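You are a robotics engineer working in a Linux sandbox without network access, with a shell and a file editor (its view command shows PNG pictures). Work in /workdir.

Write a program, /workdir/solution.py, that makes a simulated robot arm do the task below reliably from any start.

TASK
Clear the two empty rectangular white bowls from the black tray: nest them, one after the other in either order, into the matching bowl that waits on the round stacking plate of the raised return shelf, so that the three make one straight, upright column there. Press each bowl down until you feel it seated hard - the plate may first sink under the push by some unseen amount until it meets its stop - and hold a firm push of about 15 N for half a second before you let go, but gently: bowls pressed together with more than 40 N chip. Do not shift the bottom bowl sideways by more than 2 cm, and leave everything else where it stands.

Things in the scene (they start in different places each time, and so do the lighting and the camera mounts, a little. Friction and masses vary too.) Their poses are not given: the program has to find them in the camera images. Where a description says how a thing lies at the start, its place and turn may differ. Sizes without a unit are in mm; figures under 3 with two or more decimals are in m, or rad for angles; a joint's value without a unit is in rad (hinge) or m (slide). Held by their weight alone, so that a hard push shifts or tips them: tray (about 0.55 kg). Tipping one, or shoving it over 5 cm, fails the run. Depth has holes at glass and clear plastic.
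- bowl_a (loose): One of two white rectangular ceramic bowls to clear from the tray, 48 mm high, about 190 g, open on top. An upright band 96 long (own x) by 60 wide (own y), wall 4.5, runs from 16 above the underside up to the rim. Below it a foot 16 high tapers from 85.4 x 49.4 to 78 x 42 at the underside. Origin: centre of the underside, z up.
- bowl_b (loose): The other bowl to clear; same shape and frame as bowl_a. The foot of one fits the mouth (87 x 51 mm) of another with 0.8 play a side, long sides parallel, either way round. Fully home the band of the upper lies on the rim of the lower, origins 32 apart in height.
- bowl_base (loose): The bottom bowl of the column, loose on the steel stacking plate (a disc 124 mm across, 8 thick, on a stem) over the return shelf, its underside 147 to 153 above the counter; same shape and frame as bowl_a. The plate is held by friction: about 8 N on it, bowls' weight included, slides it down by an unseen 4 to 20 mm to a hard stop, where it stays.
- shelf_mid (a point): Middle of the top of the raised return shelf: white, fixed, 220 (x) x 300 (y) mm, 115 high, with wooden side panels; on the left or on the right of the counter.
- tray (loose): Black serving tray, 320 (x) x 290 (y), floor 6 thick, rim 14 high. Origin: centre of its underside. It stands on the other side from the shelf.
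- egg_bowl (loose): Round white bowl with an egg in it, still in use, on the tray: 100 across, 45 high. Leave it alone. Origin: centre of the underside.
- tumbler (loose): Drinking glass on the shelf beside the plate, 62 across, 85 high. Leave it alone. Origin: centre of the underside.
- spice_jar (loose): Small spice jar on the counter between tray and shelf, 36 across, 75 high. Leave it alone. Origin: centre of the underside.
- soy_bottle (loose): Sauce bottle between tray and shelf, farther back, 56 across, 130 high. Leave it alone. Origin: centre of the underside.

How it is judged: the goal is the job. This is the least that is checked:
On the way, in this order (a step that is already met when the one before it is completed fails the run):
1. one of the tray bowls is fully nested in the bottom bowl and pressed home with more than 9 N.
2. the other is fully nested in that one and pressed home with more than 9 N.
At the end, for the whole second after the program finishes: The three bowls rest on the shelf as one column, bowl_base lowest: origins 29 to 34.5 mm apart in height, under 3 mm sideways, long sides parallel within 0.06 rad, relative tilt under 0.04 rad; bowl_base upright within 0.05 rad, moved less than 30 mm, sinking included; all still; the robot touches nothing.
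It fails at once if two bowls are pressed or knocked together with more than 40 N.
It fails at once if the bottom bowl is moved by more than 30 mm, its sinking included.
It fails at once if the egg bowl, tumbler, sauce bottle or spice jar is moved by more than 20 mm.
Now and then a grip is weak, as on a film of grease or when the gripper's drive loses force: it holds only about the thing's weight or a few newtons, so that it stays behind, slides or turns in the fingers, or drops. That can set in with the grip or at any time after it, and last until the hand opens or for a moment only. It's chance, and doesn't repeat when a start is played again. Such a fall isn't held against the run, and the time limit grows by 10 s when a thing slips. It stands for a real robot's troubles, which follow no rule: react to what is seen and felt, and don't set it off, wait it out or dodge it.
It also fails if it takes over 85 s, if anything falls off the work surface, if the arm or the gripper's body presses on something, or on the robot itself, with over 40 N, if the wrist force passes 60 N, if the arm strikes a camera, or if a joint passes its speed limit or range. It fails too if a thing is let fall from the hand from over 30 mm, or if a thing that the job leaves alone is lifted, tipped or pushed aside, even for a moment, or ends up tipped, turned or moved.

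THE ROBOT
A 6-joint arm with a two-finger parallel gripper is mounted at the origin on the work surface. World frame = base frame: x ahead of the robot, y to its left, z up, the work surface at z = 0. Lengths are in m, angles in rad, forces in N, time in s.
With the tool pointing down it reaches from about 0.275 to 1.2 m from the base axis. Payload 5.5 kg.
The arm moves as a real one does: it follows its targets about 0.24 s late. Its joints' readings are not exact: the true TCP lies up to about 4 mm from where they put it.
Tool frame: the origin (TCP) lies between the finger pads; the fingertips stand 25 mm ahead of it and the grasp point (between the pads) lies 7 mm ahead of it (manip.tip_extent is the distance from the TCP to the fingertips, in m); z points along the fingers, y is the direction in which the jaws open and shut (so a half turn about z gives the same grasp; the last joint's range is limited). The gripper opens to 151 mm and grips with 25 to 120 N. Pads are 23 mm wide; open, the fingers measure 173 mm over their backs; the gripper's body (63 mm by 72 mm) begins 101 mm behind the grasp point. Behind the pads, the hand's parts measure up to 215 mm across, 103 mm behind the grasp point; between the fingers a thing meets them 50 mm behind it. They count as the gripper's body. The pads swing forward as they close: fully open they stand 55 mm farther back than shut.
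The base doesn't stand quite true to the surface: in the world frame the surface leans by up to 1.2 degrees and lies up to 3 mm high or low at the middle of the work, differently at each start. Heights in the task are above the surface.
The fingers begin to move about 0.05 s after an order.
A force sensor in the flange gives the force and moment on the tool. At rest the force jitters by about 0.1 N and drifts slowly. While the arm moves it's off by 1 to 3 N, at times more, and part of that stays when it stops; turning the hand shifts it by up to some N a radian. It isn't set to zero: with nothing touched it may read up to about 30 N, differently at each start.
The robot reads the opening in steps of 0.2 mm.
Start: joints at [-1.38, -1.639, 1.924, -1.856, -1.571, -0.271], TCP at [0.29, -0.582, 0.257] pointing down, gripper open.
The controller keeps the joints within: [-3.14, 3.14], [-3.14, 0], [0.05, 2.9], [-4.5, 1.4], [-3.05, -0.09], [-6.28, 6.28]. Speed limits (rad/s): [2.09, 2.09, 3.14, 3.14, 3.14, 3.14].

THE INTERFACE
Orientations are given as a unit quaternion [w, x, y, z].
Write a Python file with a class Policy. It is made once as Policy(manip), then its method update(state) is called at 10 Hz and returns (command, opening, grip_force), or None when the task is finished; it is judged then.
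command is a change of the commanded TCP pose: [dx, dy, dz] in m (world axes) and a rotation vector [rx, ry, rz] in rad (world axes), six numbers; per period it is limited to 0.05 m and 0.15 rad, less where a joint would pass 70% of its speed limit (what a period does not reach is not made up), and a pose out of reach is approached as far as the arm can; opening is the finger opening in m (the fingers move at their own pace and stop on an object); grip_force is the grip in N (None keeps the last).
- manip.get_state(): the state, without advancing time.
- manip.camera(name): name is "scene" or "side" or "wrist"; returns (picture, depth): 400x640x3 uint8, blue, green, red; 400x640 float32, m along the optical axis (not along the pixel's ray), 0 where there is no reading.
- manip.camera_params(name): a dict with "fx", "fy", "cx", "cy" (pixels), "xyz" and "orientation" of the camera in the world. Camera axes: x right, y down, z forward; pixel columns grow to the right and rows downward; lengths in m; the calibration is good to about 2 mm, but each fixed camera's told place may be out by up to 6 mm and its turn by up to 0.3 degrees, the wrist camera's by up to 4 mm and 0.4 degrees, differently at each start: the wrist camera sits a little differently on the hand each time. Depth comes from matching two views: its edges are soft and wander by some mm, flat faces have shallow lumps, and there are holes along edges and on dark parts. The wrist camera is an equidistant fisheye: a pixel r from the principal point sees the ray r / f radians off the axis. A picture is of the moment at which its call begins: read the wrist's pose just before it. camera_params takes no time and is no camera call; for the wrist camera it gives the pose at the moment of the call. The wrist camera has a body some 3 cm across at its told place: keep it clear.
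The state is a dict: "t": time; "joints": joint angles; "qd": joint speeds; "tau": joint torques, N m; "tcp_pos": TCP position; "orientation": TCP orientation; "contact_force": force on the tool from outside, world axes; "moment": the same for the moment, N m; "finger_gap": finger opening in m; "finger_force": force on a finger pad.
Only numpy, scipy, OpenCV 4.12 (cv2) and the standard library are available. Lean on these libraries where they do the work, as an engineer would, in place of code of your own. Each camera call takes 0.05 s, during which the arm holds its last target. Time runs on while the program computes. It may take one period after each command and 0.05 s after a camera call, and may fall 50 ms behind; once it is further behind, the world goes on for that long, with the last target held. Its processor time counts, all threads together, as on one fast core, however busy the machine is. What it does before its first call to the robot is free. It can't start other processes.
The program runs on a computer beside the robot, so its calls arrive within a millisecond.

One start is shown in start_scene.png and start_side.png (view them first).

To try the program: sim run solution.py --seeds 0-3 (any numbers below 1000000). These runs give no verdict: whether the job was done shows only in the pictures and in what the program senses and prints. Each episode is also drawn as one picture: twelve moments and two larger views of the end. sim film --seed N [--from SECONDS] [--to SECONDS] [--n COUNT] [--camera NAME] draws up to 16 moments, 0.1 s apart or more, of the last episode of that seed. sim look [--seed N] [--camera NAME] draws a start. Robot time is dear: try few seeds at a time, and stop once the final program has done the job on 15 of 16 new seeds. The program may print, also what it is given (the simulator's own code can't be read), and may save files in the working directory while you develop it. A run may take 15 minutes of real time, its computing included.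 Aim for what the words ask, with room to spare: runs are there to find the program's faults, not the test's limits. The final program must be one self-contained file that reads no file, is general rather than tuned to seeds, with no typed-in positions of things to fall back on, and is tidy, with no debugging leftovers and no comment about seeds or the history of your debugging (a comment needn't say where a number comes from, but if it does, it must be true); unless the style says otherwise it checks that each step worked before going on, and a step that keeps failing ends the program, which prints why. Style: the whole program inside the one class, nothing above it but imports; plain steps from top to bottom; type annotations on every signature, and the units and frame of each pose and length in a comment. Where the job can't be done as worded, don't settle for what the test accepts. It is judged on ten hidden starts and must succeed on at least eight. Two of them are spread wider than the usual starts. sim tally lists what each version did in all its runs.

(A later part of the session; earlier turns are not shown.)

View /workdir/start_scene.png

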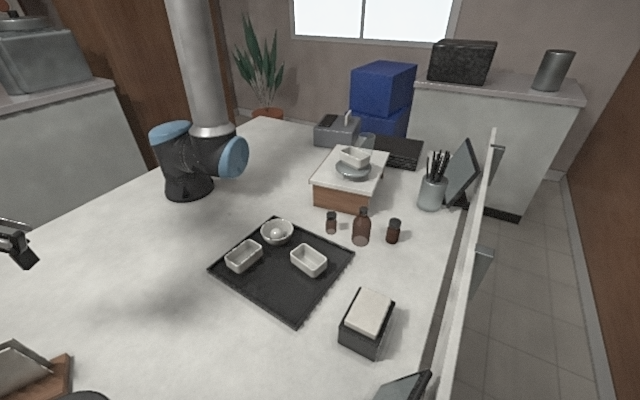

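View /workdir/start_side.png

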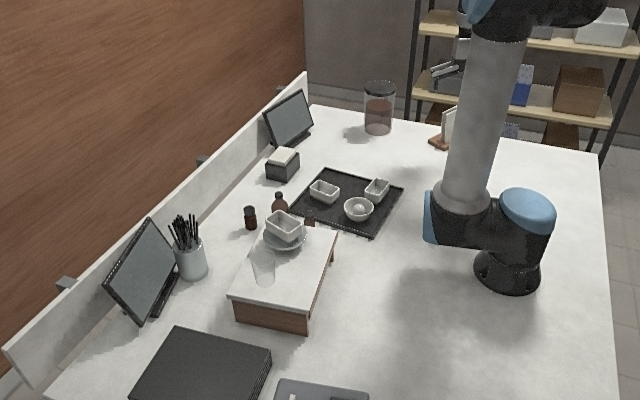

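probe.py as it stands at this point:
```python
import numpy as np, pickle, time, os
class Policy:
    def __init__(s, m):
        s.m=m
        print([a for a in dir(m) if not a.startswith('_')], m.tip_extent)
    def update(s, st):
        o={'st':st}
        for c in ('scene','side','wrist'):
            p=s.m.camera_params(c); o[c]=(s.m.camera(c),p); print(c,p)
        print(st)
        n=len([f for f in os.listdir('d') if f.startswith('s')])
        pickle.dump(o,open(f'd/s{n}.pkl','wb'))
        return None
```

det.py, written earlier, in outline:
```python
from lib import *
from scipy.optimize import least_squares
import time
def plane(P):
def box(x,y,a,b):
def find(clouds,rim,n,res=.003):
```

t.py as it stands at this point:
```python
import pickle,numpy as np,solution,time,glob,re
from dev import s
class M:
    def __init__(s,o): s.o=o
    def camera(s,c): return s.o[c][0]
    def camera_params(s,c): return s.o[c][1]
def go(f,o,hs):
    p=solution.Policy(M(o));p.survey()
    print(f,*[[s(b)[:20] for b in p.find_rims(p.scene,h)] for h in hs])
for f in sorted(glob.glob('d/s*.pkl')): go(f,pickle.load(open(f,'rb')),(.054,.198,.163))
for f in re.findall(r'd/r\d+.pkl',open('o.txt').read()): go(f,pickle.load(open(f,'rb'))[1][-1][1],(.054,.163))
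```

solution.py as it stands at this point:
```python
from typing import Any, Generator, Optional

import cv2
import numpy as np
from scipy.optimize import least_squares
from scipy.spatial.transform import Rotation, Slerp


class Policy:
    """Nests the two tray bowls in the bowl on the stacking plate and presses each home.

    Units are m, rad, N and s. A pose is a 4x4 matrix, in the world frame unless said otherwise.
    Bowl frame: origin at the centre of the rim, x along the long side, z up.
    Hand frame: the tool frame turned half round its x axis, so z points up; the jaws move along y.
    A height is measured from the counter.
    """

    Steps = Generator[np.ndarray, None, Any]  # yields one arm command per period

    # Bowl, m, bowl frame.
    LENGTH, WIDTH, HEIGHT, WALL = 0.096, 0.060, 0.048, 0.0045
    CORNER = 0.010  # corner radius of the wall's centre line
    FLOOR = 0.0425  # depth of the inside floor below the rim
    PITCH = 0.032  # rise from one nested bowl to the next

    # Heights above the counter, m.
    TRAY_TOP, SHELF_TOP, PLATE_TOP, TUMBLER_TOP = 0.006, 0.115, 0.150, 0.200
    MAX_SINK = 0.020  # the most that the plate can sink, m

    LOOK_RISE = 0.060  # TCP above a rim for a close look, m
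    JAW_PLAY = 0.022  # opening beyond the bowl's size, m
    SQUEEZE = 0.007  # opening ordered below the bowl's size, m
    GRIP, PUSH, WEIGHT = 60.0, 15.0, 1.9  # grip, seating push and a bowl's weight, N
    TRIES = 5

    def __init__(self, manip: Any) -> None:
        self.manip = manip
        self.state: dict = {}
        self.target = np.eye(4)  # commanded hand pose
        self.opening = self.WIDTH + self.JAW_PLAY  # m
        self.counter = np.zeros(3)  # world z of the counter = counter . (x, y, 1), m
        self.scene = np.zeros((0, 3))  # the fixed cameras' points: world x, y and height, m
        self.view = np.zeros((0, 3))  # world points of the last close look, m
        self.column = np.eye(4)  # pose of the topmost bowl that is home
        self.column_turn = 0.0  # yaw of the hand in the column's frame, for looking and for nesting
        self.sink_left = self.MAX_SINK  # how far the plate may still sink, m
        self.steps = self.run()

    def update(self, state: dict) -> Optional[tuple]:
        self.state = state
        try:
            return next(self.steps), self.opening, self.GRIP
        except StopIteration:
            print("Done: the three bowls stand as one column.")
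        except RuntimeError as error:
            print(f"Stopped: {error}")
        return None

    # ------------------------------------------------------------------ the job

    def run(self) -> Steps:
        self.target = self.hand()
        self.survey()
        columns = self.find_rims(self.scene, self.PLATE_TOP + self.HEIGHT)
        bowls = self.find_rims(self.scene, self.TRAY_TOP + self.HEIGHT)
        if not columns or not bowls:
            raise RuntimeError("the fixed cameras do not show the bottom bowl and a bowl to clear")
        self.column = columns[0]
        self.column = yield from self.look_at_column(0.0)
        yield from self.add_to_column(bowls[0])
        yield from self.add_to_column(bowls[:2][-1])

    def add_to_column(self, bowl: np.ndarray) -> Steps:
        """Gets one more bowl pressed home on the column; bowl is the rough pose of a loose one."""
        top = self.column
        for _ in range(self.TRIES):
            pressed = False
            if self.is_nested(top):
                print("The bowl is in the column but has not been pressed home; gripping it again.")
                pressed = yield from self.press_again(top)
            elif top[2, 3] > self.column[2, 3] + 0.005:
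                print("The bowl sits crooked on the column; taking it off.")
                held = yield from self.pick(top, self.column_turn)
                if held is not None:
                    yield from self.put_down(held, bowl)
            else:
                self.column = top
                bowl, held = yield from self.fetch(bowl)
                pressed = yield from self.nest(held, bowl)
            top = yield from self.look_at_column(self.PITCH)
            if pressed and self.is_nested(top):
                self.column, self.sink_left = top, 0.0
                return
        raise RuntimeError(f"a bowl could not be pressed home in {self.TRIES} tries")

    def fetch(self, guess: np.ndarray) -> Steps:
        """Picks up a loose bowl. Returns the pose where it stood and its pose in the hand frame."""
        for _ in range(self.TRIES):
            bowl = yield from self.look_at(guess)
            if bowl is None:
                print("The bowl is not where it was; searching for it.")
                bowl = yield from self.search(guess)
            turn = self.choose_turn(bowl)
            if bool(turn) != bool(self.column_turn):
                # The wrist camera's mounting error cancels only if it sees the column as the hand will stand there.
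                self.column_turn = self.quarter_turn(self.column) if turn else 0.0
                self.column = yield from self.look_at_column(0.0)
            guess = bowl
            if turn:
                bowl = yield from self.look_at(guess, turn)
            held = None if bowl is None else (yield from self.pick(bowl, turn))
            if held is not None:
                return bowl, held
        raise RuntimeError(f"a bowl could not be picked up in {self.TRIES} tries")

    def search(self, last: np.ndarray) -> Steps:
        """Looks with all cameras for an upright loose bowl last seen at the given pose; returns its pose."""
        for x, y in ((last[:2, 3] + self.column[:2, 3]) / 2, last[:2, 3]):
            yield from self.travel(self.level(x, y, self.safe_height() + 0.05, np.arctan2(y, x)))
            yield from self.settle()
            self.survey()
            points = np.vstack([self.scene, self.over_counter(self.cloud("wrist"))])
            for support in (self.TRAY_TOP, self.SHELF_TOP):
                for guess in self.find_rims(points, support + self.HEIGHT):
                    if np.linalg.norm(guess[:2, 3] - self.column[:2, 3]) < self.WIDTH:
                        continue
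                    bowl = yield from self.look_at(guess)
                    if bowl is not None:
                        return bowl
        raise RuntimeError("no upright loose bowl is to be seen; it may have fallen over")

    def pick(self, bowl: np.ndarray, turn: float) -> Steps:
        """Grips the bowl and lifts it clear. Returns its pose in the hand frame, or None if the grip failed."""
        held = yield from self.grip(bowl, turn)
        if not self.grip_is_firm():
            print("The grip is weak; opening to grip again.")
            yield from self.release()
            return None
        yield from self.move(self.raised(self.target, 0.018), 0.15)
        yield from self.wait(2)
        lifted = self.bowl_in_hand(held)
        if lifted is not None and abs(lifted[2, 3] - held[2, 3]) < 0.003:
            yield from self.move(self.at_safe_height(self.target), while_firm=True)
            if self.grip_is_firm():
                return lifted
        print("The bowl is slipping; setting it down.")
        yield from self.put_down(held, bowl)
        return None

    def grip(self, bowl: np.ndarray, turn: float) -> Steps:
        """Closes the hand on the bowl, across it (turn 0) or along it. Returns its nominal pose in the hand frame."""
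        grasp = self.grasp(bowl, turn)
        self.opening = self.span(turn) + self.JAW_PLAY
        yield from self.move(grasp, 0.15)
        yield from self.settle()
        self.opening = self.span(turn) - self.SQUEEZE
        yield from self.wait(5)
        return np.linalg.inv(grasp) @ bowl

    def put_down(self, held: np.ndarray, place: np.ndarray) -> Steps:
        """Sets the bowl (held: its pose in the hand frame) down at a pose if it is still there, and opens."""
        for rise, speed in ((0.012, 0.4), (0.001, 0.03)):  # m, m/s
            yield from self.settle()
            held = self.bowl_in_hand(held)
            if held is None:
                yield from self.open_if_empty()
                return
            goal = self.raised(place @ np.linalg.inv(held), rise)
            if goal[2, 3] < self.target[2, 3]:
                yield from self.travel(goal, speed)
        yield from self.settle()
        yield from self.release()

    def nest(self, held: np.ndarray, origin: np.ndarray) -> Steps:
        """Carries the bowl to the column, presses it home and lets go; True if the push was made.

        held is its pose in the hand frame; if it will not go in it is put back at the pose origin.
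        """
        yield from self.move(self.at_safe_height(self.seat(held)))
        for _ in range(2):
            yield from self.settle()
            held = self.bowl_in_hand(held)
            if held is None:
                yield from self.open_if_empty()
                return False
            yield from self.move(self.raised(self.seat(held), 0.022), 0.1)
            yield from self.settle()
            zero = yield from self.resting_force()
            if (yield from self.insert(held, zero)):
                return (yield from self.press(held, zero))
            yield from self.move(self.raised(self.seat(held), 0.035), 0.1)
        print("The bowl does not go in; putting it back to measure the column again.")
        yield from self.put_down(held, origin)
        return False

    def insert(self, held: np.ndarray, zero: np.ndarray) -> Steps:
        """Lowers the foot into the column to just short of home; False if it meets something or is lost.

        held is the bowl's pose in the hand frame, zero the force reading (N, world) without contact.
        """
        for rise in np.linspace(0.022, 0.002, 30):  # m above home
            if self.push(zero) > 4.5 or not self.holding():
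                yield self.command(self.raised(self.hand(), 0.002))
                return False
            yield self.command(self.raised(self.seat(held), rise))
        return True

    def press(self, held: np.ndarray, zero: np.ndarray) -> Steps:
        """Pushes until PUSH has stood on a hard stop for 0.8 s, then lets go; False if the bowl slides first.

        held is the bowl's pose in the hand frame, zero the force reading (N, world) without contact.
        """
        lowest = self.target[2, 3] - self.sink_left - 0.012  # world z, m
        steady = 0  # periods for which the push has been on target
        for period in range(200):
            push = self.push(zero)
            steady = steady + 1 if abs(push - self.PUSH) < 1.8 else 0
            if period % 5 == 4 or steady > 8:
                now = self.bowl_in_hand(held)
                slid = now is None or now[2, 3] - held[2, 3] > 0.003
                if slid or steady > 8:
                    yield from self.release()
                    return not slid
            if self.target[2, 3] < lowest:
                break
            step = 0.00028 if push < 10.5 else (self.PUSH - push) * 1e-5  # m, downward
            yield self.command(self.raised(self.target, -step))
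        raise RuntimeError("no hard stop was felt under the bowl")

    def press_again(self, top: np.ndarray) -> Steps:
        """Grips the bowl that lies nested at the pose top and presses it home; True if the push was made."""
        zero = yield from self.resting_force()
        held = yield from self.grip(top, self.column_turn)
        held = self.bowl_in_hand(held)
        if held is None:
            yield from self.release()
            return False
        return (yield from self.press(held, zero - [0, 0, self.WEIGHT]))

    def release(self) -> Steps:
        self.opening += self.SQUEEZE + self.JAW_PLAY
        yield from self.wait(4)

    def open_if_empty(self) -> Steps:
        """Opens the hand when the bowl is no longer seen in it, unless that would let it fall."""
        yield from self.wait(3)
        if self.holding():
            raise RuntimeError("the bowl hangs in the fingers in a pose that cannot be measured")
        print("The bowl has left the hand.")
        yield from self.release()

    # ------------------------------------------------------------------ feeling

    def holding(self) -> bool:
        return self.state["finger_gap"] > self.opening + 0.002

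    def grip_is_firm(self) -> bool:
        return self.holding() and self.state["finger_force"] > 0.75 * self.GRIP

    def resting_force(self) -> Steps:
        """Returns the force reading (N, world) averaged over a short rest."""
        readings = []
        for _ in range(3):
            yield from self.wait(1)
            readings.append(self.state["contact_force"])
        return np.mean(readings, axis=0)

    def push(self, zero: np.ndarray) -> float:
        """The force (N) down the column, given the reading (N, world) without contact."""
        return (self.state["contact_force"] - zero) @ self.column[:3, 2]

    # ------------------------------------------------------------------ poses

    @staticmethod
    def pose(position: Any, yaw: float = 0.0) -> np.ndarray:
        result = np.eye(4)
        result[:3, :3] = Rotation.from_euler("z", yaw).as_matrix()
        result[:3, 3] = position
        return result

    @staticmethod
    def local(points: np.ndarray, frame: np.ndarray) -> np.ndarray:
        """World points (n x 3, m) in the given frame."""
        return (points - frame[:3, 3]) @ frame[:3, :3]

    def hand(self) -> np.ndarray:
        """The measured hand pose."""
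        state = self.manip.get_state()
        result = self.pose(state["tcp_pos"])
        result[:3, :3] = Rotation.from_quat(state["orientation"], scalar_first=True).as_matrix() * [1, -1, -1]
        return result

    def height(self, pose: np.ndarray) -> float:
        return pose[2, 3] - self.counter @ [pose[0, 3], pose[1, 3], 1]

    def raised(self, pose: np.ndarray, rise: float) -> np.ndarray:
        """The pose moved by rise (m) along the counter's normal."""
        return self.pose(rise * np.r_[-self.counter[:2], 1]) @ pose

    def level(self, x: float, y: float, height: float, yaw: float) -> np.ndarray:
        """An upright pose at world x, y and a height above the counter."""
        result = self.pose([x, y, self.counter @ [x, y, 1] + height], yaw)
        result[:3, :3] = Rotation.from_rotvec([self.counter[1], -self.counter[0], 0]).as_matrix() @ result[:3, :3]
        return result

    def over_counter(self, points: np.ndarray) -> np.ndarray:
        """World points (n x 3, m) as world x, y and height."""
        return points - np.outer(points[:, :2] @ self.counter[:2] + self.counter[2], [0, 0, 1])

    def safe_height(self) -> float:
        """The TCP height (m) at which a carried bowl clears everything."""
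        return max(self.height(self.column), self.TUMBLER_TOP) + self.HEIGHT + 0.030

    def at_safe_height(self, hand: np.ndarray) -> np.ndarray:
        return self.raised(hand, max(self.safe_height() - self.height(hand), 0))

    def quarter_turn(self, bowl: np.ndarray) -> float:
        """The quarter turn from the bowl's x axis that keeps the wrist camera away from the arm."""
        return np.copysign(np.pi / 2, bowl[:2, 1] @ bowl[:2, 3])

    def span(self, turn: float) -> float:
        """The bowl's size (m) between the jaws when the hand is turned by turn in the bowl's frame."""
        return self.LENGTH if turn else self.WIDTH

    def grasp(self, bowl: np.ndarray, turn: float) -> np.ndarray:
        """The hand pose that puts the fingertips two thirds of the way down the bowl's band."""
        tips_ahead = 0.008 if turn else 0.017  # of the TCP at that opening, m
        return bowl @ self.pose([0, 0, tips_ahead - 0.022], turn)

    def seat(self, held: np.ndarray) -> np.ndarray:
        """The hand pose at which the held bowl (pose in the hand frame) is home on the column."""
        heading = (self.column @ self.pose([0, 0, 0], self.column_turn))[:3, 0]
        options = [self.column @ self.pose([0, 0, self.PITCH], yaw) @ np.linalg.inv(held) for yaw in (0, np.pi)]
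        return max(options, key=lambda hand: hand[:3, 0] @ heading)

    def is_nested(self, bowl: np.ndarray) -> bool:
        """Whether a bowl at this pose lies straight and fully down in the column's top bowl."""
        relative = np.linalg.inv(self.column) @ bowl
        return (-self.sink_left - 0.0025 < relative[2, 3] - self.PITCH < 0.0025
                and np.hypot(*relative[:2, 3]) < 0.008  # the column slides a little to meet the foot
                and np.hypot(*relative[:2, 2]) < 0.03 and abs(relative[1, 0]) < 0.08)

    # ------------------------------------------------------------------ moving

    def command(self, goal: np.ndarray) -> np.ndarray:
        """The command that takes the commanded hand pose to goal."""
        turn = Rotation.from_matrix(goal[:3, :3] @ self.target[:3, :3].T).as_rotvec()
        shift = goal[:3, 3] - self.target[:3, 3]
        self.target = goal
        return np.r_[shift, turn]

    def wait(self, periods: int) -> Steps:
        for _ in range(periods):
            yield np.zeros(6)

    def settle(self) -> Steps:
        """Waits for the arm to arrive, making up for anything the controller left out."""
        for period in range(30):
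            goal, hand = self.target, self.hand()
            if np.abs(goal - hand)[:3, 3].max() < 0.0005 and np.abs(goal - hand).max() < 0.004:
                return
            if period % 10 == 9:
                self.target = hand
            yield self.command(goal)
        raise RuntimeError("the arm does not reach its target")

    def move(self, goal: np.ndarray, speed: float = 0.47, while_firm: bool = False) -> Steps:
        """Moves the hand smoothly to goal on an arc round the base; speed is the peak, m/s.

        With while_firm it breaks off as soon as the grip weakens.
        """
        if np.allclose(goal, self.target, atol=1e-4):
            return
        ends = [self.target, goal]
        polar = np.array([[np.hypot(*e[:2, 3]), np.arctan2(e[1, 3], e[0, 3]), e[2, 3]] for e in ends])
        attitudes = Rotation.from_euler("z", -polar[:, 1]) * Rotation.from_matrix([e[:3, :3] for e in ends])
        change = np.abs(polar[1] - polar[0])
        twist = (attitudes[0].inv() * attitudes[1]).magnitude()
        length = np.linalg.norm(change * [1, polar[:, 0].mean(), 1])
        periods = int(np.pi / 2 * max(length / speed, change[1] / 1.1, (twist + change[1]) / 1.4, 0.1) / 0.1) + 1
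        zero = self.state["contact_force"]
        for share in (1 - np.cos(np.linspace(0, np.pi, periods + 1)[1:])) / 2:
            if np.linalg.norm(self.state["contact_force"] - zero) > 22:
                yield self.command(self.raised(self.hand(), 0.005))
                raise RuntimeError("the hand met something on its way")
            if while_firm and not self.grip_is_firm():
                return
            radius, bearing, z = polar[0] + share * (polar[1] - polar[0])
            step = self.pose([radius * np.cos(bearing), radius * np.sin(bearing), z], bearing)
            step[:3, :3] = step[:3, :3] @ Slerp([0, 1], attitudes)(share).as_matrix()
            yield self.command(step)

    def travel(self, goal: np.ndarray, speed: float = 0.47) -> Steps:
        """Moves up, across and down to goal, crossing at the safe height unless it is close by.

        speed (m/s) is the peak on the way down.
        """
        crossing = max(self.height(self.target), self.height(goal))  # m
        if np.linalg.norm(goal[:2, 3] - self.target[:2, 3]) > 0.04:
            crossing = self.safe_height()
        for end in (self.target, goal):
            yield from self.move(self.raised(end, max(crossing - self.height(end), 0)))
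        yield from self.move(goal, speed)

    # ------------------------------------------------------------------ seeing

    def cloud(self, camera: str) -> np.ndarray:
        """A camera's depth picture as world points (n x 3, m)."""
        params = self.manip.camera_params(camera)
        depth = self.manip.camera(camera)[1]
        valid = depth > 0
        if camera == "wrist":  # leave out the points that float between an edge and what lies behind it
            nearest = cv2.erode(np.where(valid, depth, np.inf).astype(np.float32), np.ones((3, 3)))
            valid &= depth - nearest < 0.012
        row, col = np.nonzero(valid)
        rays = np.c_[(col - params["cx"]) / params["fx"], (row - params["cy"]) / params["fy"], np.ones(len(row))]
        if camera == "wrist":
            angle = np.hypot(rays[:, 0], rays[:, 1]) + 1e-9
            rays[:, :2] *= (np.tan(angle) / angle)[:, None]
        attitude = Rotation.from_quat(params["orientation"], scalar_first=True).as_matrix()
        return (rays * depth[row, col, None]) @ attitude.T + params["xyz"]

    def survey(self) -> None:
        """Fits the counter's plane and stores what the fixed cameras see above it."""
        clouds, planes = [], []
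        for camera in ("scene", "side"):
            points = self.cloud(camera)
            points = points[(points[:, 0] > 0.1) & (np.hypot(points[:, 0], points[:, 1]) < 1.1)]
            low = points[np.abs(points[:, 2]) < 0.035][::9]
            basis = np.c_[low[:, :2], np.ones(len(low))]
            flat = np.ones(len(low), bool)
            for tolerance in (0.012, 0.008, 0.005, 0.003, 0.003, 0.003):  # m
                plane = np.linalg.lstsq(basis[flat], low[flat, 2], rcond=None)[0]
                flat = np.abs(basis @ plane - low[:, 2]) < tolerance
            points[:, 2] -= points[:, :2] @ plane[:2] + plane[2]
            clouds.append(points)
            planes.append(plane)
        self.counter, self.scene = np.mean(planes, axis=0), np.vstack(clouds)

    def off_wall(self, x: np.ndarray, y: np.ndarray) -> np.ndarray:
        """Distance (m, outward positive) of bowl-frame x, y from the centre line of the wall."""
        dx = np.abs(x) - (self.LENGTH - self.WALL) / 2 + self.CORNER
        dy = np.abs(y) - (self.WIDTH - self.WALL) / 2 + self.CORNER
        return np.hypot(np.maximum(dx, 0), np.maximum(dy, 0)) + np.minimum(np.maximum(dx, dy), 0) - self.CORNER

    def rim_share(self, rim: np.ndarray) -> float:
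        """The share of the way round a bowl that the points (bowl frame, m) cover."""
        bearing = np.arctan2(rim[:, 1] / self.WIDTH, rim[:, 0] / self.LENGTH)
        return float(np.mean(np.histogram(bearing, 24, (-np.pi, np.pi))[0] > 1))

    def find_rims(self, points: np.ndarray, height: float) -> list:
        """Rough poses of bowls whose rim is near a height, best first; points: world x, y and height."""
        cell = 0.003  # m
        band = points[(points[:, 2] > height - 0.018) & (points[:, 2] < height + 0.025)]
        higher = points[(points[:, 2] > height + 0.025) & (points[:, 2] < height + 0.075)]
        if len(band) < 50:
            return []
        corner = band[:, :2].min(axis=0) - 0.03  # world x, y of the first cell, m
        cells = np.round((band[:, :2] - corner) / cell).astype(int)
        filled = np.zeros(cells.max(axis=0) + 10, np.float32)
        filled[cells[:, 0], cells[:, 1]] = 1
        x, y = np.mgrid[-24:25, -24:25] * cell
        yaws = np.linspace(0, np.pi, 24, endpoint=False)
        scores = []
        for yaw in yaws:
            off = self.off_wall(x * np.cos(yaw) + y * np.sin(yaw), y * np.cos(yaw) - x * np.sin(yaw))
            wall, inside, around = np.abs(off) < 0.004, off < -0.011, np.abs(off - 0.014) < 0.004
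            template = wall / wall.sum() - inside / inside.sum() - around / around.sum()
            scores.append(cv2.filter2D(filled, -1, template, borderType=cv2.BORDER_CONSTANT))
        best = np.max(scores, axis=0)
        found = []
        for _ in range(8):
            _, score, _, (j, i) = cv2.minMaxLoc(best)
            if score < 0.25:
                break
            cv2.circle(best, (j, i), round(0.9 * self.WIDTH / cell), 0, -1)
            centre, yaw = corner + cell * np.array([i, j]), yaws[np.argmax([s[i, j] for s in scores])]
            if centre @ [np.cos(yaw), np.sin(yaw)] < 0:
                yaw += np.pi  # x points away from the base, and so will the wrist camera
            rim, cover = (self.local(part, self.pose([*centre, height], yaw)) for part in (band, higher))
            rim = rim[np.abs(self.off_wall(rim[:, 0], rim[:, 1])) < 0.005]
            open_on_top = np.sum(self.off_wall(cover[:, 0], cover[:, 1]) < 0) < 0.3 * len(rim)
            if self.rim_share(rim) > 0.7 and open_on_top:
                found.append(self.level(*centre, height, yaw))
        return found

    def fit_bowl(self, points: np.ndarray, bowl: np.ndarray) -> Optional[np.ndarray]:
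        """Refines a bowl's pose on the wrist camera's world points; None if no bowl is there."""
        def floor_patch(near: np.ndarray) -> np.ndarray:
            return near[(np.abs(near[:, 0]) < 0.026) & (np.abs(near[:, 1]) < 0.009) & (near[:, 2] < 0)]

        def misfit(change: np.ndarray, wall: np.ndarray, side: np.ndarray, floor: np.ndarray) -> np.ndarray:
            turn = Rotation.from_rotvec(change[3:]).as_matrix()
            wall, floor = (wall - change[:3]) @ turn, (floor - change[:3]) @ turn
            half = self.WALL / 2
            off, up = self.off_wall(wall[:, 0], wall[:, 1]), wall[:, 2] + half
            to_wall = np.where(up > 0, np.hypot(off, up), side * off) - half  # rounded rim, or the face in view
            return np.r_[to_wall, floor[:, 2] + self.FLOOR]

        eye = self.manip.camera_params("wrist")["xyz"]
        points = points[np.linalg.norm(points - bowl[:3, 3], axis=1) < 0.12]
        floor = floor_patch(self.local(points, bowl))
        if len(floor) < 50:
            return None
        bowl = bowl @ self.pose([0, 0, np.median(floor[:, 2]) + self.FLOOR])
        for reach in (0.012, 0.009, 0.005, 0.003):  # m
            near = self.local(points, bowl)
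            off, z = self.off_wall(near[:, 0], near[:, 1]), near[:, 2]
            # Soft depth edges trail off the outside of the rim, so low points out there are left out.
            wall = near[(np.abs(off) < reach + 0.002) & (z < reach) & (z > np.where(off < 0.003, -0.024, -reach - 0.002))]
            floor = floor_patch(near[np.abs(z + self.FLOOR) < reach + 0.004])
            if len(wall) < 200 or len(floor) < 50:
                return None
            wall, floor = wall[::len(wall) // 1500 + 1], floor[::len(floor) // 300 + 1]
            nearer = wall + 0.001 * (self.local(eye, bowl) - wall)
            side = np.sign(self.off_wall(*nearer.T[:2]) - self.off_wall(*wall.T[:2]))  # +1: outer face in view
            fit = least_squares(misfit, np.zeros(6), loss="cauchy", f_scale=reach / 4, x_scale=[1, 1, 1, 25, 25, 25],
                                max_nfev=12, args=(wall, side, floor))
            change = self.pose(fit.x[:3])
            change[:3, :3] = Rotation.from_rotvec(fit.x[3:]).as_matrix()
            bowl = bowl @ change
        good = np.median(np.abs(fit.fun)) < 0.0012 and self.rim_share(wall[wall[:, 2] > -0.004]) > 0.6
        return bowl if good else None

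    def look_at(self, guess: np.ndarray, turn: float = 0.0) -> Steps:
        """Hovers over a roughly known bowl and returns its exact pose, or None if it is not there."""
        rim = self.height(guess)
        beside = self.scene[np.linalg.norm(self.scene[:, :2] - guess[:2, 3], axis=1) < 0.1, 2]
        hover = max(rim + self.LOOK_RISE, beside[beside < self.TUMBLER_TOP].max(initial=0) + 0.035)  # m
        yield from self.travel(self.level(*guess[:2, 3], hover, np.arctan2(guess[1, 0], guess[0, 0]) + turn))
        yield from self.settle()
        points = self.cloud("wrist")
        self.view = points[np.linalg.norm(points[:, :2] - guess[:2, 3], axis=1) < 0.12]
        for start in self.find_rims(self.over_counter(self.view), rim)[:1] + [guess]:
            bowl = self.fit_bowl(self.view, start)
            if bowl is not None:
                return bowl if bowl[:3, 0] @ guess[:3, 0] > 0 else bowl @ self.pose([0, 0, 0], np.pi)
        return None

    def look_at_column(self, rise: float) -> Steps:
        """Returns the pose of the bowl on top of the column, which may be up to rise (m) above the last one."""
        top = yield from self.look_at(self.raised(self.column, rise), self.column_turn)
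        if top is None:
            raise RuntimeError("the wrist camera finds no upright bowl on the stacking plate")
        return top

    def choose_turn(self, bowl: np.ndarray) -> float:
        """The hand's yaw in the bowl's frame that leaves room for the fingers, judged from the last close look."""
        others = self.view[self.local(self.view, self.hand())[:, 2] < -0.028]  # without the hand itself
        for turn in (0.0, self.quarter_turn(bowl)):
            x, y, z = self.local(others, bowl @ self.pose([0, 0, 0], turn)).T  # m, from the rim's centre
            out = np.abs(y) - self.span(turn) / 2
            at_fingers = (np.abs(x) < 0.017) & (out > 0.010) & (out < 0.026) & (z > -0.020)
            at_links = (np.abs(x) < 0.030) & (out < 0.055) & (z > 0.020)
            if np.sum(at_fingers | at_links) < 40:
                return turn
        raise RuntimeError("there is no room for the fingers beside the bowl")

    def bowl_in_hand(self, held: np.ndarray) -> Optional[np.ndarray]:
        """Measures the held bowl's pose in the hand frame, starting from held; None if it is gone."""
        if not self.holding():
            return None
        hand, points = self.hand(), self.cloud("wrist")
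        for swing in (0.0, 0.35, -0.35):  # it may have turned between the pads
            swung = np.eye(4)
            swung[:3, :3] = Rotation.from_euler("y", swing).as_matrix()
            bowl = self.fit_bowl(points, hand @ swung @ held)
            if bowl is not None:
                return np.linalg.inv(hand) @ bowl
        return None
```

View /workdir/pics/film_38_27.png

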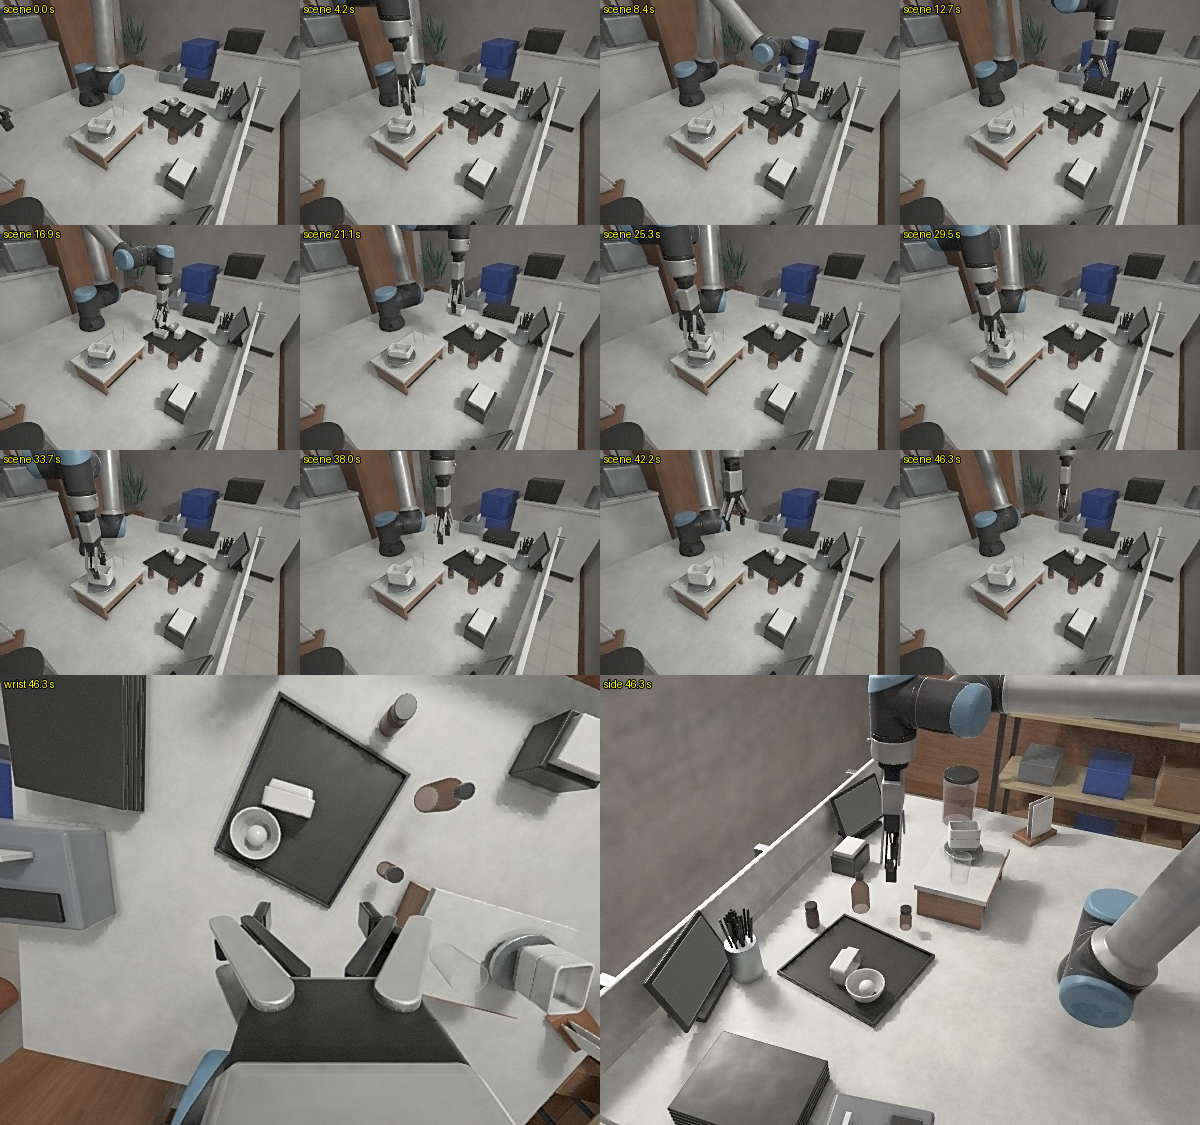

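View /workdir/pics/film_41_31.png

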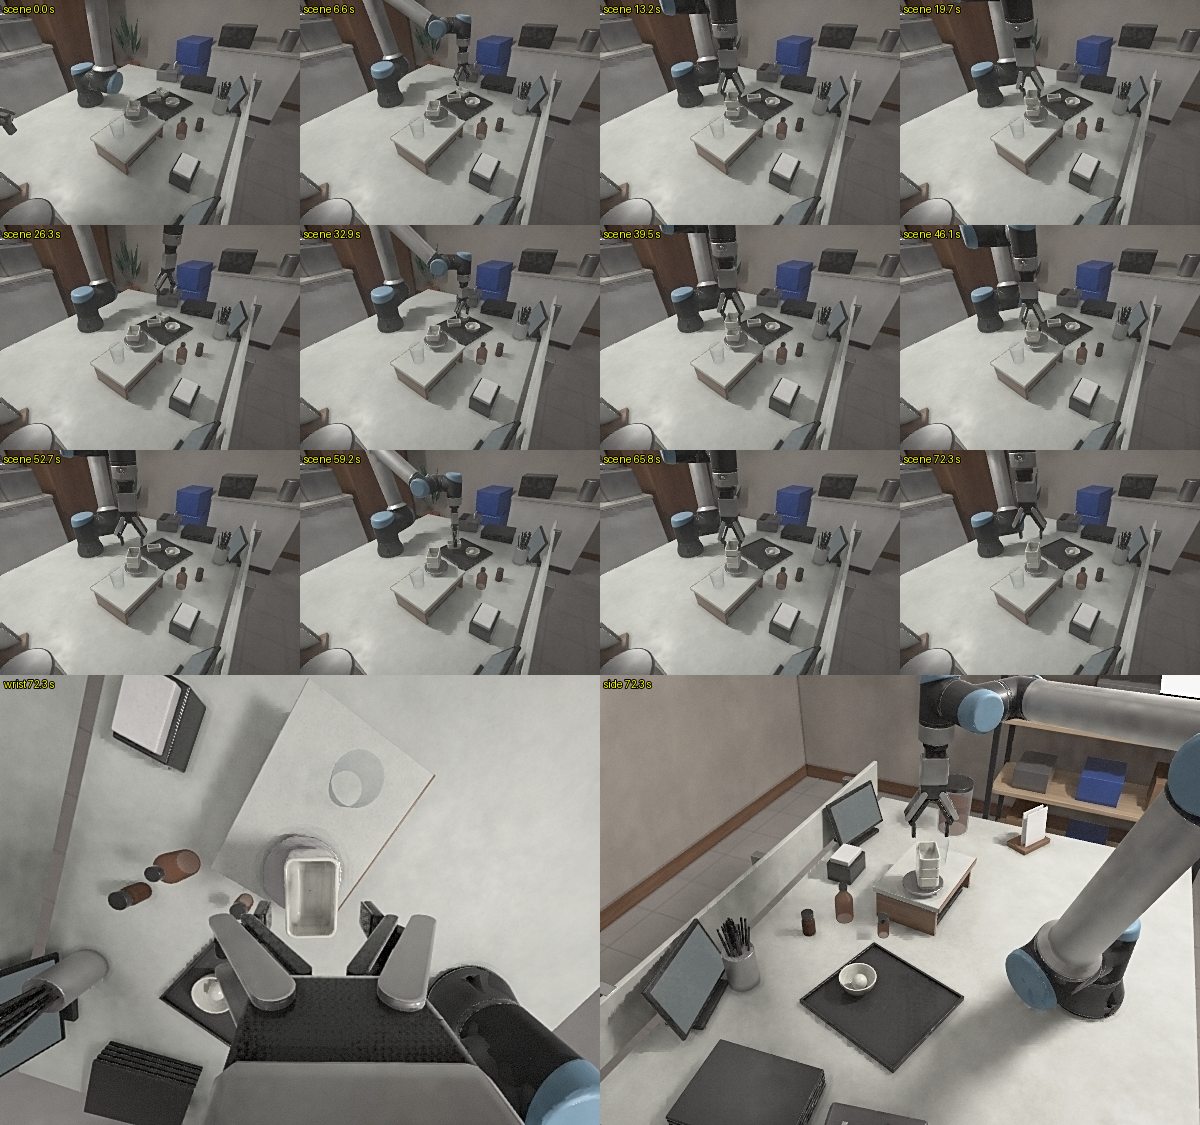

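```bash
cd /workdir; cat > surv.py <<'E'
import sys; sys.path.insert(0,'/workdir')
import solution, numpy as np, cv2
class Policy(solution.Policy):
    def rim_share(self,r):
        v=super().rim_share(r); self.sh.append(v); return v
    def update(self,st):
        self.survey();o=cv2.minMaxLoc;out=[]
        for h in(.198,.054):
            sc=[];self.sh=[]
            def spy(a): r=o(a);sc.append(r[1]);return r
            cv2.minMaxLoc=spy;b=self.find_rims(self.scene,h);cv2.minMaxLoc=o
            out.append(f"n={len(b)} {[tuple(int(v*1e3) for v in x[:2,3]) for x in b]} "+' '.join(f'{a:.2f}/{c:.2f}' for a,c in list(zip(sc,self.sh))[:2+(h<.1)]))
        print(' | '.join(out))
E
sim run surv.py --seeds 100-129 | grep n=
```

```text
    n=1 [(484, 196)] 0.61/1.00 0.39/0.54 | n=2 [(639, -249), (537, -165)] 0.63/1.00 0.63/1.00 0.55/0.83
    n=1 [(631, -274)] 0.50/1.00 0.40/0.58 | n=2 [(613, 130), (505, 247)] 0.59/1.00 0.48/0.83 0.47/1.00
    n=1 [(484, 335)] 0.56/1.00 0.41/0.54 | n=2 [(521, -172), (449, -292)] 0.55/1.00 0.50/1.00 0.43/0.79
    n=1 [(412, -238)] 0.40/0.58 0.35/0.54 | n=1 [(530, 255)] 0.49/0.83 0.40/1.00 0.39/0.83
    n=1 [(526, 246)] 0.59/1.00 0.39/0.54 | n=2 [(456, -134), (597, -80)] 0.60/1.00 0.57/0.83 0.52/1.00
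    n=1 [(568, 375)] 0.66/1.00 0.37/0.54 | n=2 [(410, -166), (458, -268)] 0.65/1.00 0.64/1.00 0.54/0.88
    n=1 [(631, -58)] 0.52/1.00 0.39/0.54 | n=2 [(616, 312), (475, 207)] 0.60/1.00 0.54/0.96 0.42/0.83
    n=1 [(547, 136)] 0.39/0.54 0.38/1.00 | n=2 [(520, -297), (643, -246)] 0.68/1.00 0.65/1.00 0.52/0.83
    n=1 [(589, 202)] 0.61/1.00 0.42/0.58 | n=2 [(427, -173), (382, -281)] 0.52/1.00 0.50/1.00 0.39/0.83
    n=1 [(532, -201)] 0.58/1.00 0.38/0.58 | n=2 [(448, 401), (424, 281)] 0.73/1.00 0.64/1.00 0.56/0.83
    n=1 [(634, -222)] 0.51/1.00 0.38/0.54 | n=2 [(513, 222), (396, 159)] 0.57/1.00 0.46/1.00 0.45/0.88
    n=1 [(583, 190)] 0.54/1.00 0.39/0.54 | n=2 [(380, -258), (539, -270)] 0.62/1.00 0.57/1.00 0.44/0.83
    n=1 [(532, 157)] 0.63/1.00 0.40/0.54 | n=2 [(492, -119), (447, -236)] 0.69/1.00 0.61/1.00 0.54/0.83
    n=1 [(457, 423)] 0.59/1.00 0.38/0.58 | n=2 [(506, -347), (389, -209)] 0.53/1.00 0.52/1.00 0.47/0.88
    n=1 [(580, -215)] 0.61/1.00 0.41/0.54 | n=2 [(475, 159), (433, 276)] 0.66/1.00 0.61/1.00 0.51/0.83
    n=1 [(562, -79)] 0.58/1.00 0.39/0.58 | n=2 [(505, 228), (604, 297)] 0.69/1.00 0.53/0.83 0.51/1.00
    n=1 [(589, 258)] 0.64/1.00 0.40/0.58 | n=2 [(426, -391), (426, -253)] 0.71/1.00 0.67/1.00 0.54/0.83
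    n=1 [(550, 180)] 0.60/1.00 0.39/0.58 | n=2 [(565, -200), (442, -131)] 0.66/1.00 0.62/1.00 0.47/0.83
    n=1 [(622, -230)] 0.53/1.00 0.39/0.54 | n=2 [(417, 270), (570, 324)] 0.50/1.00 0.48/1.00 0.42/0.83
    n=1 [(538, 221)] 0.47/1.00 0.39/0.54 | n=2 [(487, -270), (415, -162)] 0.54/1.00 0.49/1.00 0.47/0.83
    n=1 [(577, 311)] 0.63/1.00 0.38/0.54 | n=2 [(527, -72), (527, -195)] 0.58/1.00 0.54/1.00 0.41/0.83
    n=1 [(652, 217)] 0.65/1.00 0.40/0.58 | n=2 [(584, -268), (446, -217)] 0.52/1.00 0.50/1.00 0.41/0.88
    n=1 [(649, 302)] 0.57/1.00 0.40/0.58 | n=2 [(380, -174), (527, -156)] 0.62/1.00 0.52/1.00 0.52/0.83
    n=1 [(646, -150)] 0.63/1.00 0.34/0.58 | n=2 [(431, 317), (449, 200)] 0.69/1.00 0.54/0.96 0.53/0.83
    n=1 [(430, -221)] 0.61/1.00 0.38/0.58 | n=2 [(453, 244), (519, 145)] 0.59/1.00 0.55/1.00 0.51/0.88
    n=1 [(577, 302)] 0.67/1.00 0.39/0.58 | n=2 [(499, -180), (394, -237)] 0.59/1.00 0.58/1.00 0.48/0.88
    n=1 [(406, 230)] 0.53/1.00 0.37/0.54 | n=2 [(478, -203), (484, -323)] 0.62/1.00 0.57/1.00 0.52/0.83
    n=1 [(493, 270)] 0.65/1.00 0.39/0.54 | n=2 [(605, -287), (488, -155)] 0.72/1.00 0.65/1.00 0.49/0.88
    n=1 [(577, -124)] 0.62/1.00 0.40/0.54 | n=2 [(524, 347), (494, 224)] 0.67/1.00 0.65/1.00 0.42/0.83
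    n=1 [(478, -211)] 0.53/1.00 0.38/0.54 | n=2 [(540, 329), (447, 251)] 0.69/1.00 0.65/1.00 0.52/0.83
```

```bash
cd /workdir; sim run probe.py --seeds 103 >/dev/null; sim run probe.py --seeds 107 > /dev/null; cat > v3.py <<'E'
from det import *
rows=[]
for n in(6,7):
    o=pickle.load(open(f'd/s{n}.pkl','rb'));cl,pl=heights(o);print(pl)
    A=np.zeros((400,640,3),np.uint8)
    for ch,P in zip((1,2),cl):
        for h in(.054,.198):
            Q=P[(P[:,2]>h-.018)&(P[:,2]<h+.025)];i=((.9-Q[:,0])/.002).astype(int);j=((.64-Q[:,1])/.002).astype(int);m=(i>=0)&(i<400)&(j>=0)&(j<640);A[i[m],j[m],ch]=255
    rows.append(np.hstack([o['scene'][0][0],o['side'][0][0],A]))
cv2.imwrite('a.png',np.vstack(rows))
E
python3 v3.py
```

View /workdir/a.png

```text
[array([ 0.01044588,  0.00063546, -0.00989282]), array([ 0.00749575,  0.00378762, -0.00416759])]
[array([-0.00752798, -0.00622763,  0.00187481]), array([-0.0046729 , -0.010422  ,  0.00572826])]
```

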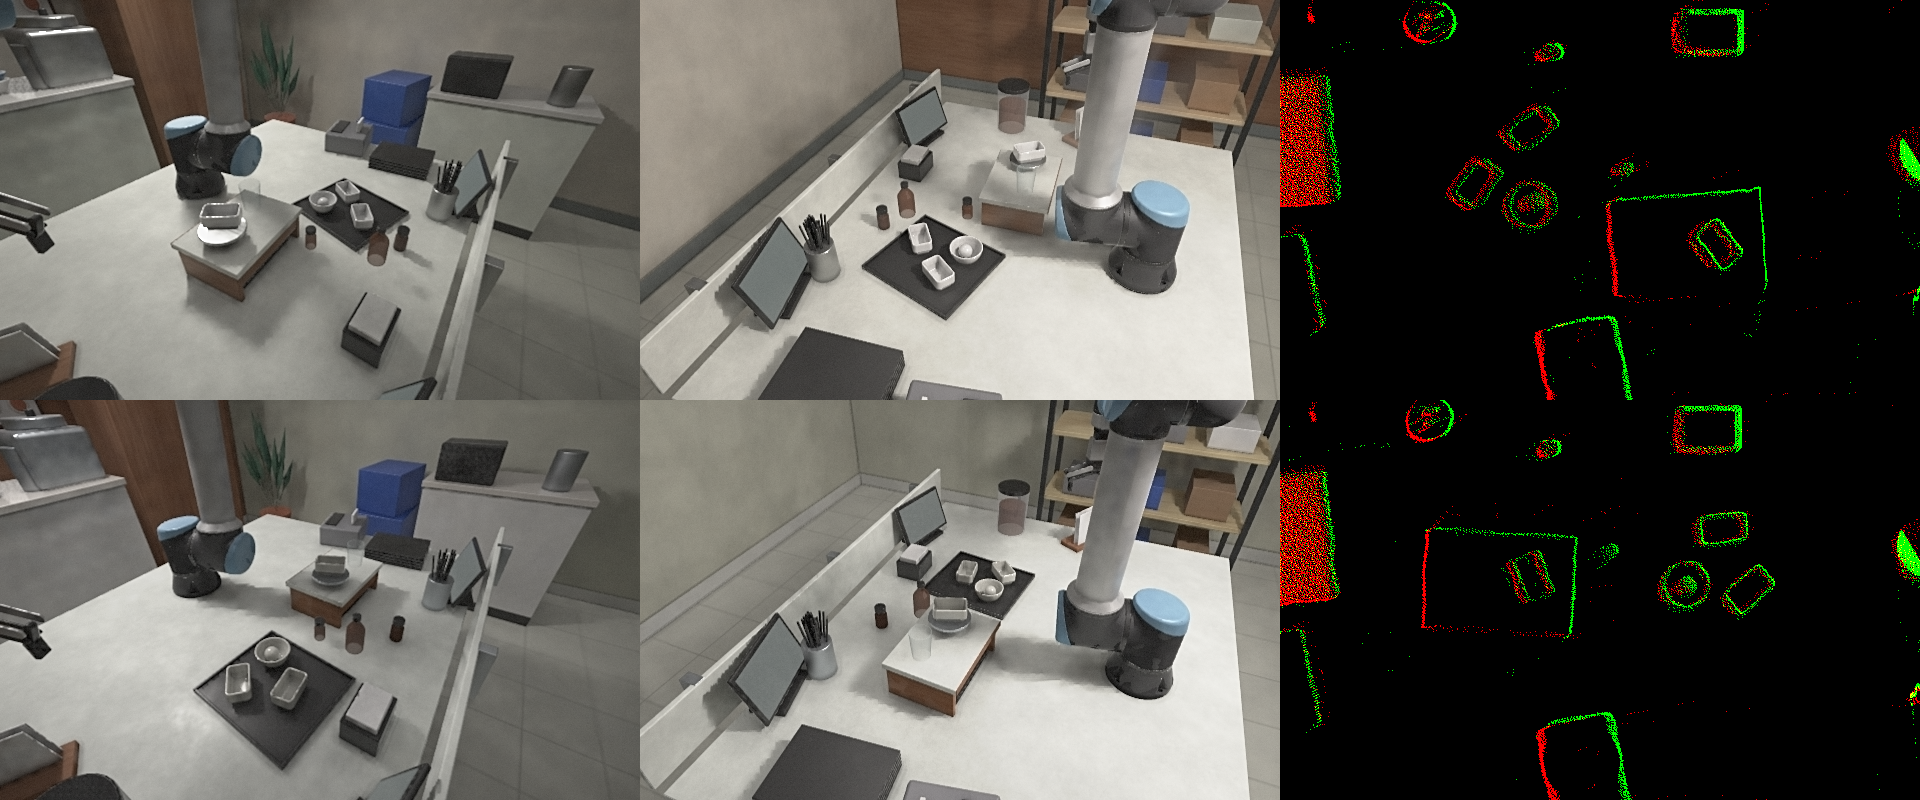

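```bash
cd /workdir; cat > edit.py <<'E'
s=open('solution.py').read()
def between(a,b,new):
    global s
    i=s.index(a); j=s.index(b,i) if b else len(s); s=s[:i]+new+s[j:]
def rep(a,b):
    global s
    assert s.count(a)==1,a; s=s.replace(a,b)
rep("self.scene = np.zeros((0, 3))  # the fixed cameras' points: world x, y and height, m","self.scene: list = []  # each fixed camera's points: world x, y and height, m")
rep("self.find_rims(self.scene, self.PLATE","self.find_bowls(self.scene, self.PLATE")
rep("self.find_rims(self.scene, self.TRAY","self.find_bowls(self.scene, self.TRAY")
rep('points = np.vstack([self.scene, self.over_counter(self.cloud("wrist"))])','clouds = self.scene + [self.over_counter(self.cloud("wrist"))]')
rep("in self.find_rims(points, support","in self.find_bowls(clouds, support")
rep("np.mean(planes, axis=0), np.vstack(clouds)","np.mean(planes, axis=0), clouds")
rep('''    def find_rims(self, points: np.ndarray, height: float) -> list:
        """Rough poses of bowls whose rim is near a height, best first; points: world x, y and height."""
''','''    def find_bowls(self, clouds: list, height: float) -> list:
        """Rough poses of bowls whose rim is near a height, best first; clouds: world x, y and height, m.

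        The cameras disagree by more than a wall's thickness, so each one is searched on its own.
        """
        sightings = [sighting for points in clouds for sighting in self.find_rims(points, height)]
        bowls: list = []
        for _, bowl in sorted(sightings, key=lambda sighting: -sighting[0]):
            if all(np.linalg.norm(bowl[:2, 3] - other[:2, 3]) > 0.9 * self.WIDTH for other in bowls):
                bowls.append(bowl)
        return bowls

    def find_rims(self, points: np.ndarray, height: float) -> list:
        """Matches the rim's outline to a slice of the points (world x, y and height, m); (score, pose) pairs."""
''')
rep("for _ in range(8):\n            _, score","for _ in range(12):\n            _, score")
rep("if score < 0.25","if score < 0.2")
rep("found.append(self.level(*centre, height, yaw))","found.append((score, self.level(*centre, height, yaw)))")
rep("        beside = self.scene[np.linalg.norm(self.scene[:, :2] - guess[:2, 3], axis=1) < 0.1, 2]\n","        scene = np.vstack(self.scene)\n        beside = scene[np.linalg.norm(scene[:, :2] - guess[:2, 3], axis=1) < 0.1, 2]  # heights, m\n")
rep("self.find_rims(self.over_counter(self.view), rim)[:1]","self.find_bowls([self.over_counter(self.view)], rim)[:1]")
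open('solution.py','w').write(s)
E
python3 edit.py
cat > surv.py <<'E'
import sys; sys.path.insert(0,'/workdir')
import solution, numpy as np, cv2
class Policy(solution.Policy):
    def update(self,st):
        self.survey();out=[]
        for h in(.198,.054):
            out.append(f"n={len(self.find_bowls(self.scene,h))} "+' / '.join(' '.join(f"{a:.2f}({b[0,3]*1e3:.0f},{b[1,3]*1e3:.0f})" for a,b in self.find_rims(c,h)) for c in self.scene))
        print(' | '.join(out))
E
sim run surv.py --seeds 100-123 | grep n=; sed -i 's/p.find_rims/p.find_bowls/' t.py; python3 t.py
```

```text
    n=1 0.39(487,198) / 0.54(484,196) | n=3 0.57(641,-250) 0.54(539,-166) 0.24(488,-280) / 0.40(541,-163) 0.31(640,-250)
    n=1 0.70(631,-274) / 0.28(628,-284) | n=2 0.45(611,134) 0.39(503,251) / 0.51(508,244) 0.49(616,124)
    n=1  / 0.57(484,335) | n=2 0.59(449,-292) 0.53(521,-172) / 0.37(528,-175) 0.29(453,-298)
    n=1 0.55(412,-241) / 0.31(409,-223) | n=2 0.44(533,244) 0.40(644,130) / 0.61(534,258) 0.37(642,150)
    n=1 0.38(529,242) / 0.51(526,247) | n=3 0.55(456,-134) 0.54(600,-80) 0.28(486,-257) / 0.33(450,-135) 0.30(591,-78)
    n=1 0.34(565,375) / 0.66(568,379) | n=3 0.58(459,-269) 0.54(411,-167) 0.28(540,-161) / 0.35(412,-163) 0.31(457,-268)
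    n=1 0.50(628,-60) / 0.38(634,-59) | n=2 0.38(611,308) 0.29(473,206) / 0.59(617,310) 0.50(479,208)
    n=1 0.44(547,131) /  | n=2 0.65(642,-247) 0.61(522,-301) / 0.27(644,-238) 0.25(518,-292)
    n=1 0.50(586,200) / 0.58(595,203) | n=2 0.54(381,-282) 0.48(423,-177) / 0.36(434,-173) 0.32(392,-281)
    n=1 0.55(530,-203) / 0.27(523,-205) | n=2 0.36(448,403) 0.34(430,280) / 0.61(447,401) 0.56(423,281)
    n=1 0.60(634,-222) / 0.22(637,-228) | n=3 0.39(508,227) 0.34(394,164) / 0.56(513,222) 0.46(396,156) 0.26(348,264)
    n=1 0.46(574,189) / 0.56(583,194) | n=3 0.60(534,-271) 0.58(378,-259) 0.27(384,-382) / 0.38(389,-255) 0.27(545,-270)
    n=1 0.46(535,156) / 0.52(529,157) | n=2 0.55(492,-121) 0.54(450,-238) / 0.46(489,-120) 0.30(444,-237)
    n=1 0.37(445,423) / 0.70(457,423) | n=3 0.61(507,-346) 0.55(387,-208) 0.22(357,-355) / 0.33(401,-206) 0.26(518,-344)
    n=1 0.58(581,-212) / 0.24(577,-219) | n=2 0.45(475,162) 0.30(433,276) / 0.59(433,273) 0.51(475,159)
    n=1 0.49(562,-77) / 0.39(562,-79) | n=2 0.38(504,228) 0.35(603,294) / 0.58(506,228) 0.40(605,300)
    n=1 0.41(587,262) / 0.50(589,262) | n=3 0.68(426,-392) 0.56(426,-251) 0.29(531,-335) / 0.31(428,-250) 0.29(428,-388)
    n=1 0.44(548,179) / 0.53(547,181) | n=2 0.55(565,-199) 0.50(442,-130) / 0.41(566,-201) 0.39(443,-132)
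    n=1 0.69(622,-227) / 0.30(631,-230) | n=3 0.33(559,323) 0.32(406,272) / 0.58(421,271) 0.54(574,322) 0.25(457,397)
    n=1 0.41(535,217) / 0.45(538,225) | n=2 0.54(488,-273) 0.51(413,-168) / 0.37(419,-159) 0.34(491,-261)
    n=1 0.31(577,308) / 0.58(577,314) | n=3 0.55(526,-72) 0.53(526,-195) 0.25(646,-114) / 0.38(530,-68) 0.35(533,-191)
    n=1 0.47(649,219) / 0.51(658,220) | n=2 0.66(447,-218) 0.62(585,-269) / 0.30(597,-265) 0.30(462,-217)
    n=1 0.43(649,307) / 0.58(646,300) | n=3 0.56(527,-154) 0.56(380,-172) 0.31(398,-295) / 0.41(380,-178) 0.32(530,-160)
    n=1 0.59(646,-151) / 0.34(643,-154) | n=2 0.37(450,201) 0.28(435,318) / 0.62(433,318) 0.46(448,198)
d/s0.pkl ['[ 499.8 -135.9   58.', '[ 385.8 -240.9   57.'] ['[502.1 279.3 207.8] '] ['[506.4 270.1 172.6] ']
d/s1.pkl ['[503.2 379.6  52.6] ', '[500.2 238.6  52.5] '] ['[ 643.2 -231.   193.'] ['[ 643.2 -227.3  158.', '[964.2 474.7 153.9] ']
d/s2.pkl ['[ 499.6 -354.9   47.', '[ 394.6 -372.9   46.'] ['[598.1 324.  203.5] '] ['[592.1 317.8 168.3] ']
d/s3.pkl ['[362.4 243.2  51.4] ', '[362.4 369.2  51.7] '] ['[ 493.7 -399.8  196.'] ['[ 498.2 -403.2  161.']
d/s4.pkl ['[ 474.6 -226.2   59.', '[ 495.6 -103.2   58.', '[ 621.6 -151.2   56.'] ['[493.3 290.7 201.9] '] ['[487.3 291.8 167. ] ']
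d/s5.pkl ['[373.8 376.1  60.7] ', '[481.8 328.1  59.7] '] ['[ 586.4 -365.   191.'] ['[ 592.1 -358.5  156.']
d/s6.pkl ['[533.5 258.4  52.2] ', '[643.6 129.5  52.9] '] ['[ 412.5 -240.9  194.'] ['[ 409.7 -220.5  159.', '[958.7 478.5 165.3] ']
d/s7.pkl ['[ 641.9 -246.8   55.', '[ 521.9 -300.8   57.'] ['[547.1 131.2 197.3] '] ['[544.2 146.2 162.2] ']
d/r2153239.pkl ['[421.5  60.2  55.2] '] ['[ 526.4 -312.7  167.']
d/r2153156.pkl ['[433.2 -82.8  49.4] ', '[265.9  84.7  52. ] '] []
d/r2153131.pkl ['[414.3 164.5  55. ] '] ['[ 652.5 -296.4  166.']
d/r2153138.pkl ['[ 525.5 -407.6   52.', '[ 435.5 -293.6   53.'] ['[574.6 152.8 169.6] ']
d/r2153321.pkl ['[469.2  95.2  50.4] '] []
d/r2153377.pkl ['[515.  250.4  59.3] ', '[614.  -49.6  57.1] '] ['[ 559.  -160.6  164.']
d/r2153383.pkl ['[374.9 263.3  53.1] ', '[622.8 -43.5  60.5] ', '[368.9 386.3  51.3] '] ['[ 505.1 -346.7  172.']
d/r2153454.pkl ['[ 545.6 -235.1   58.', '[ 386.6 -226.1   60.'] ['[435.1 212.5 166. ] ']
```

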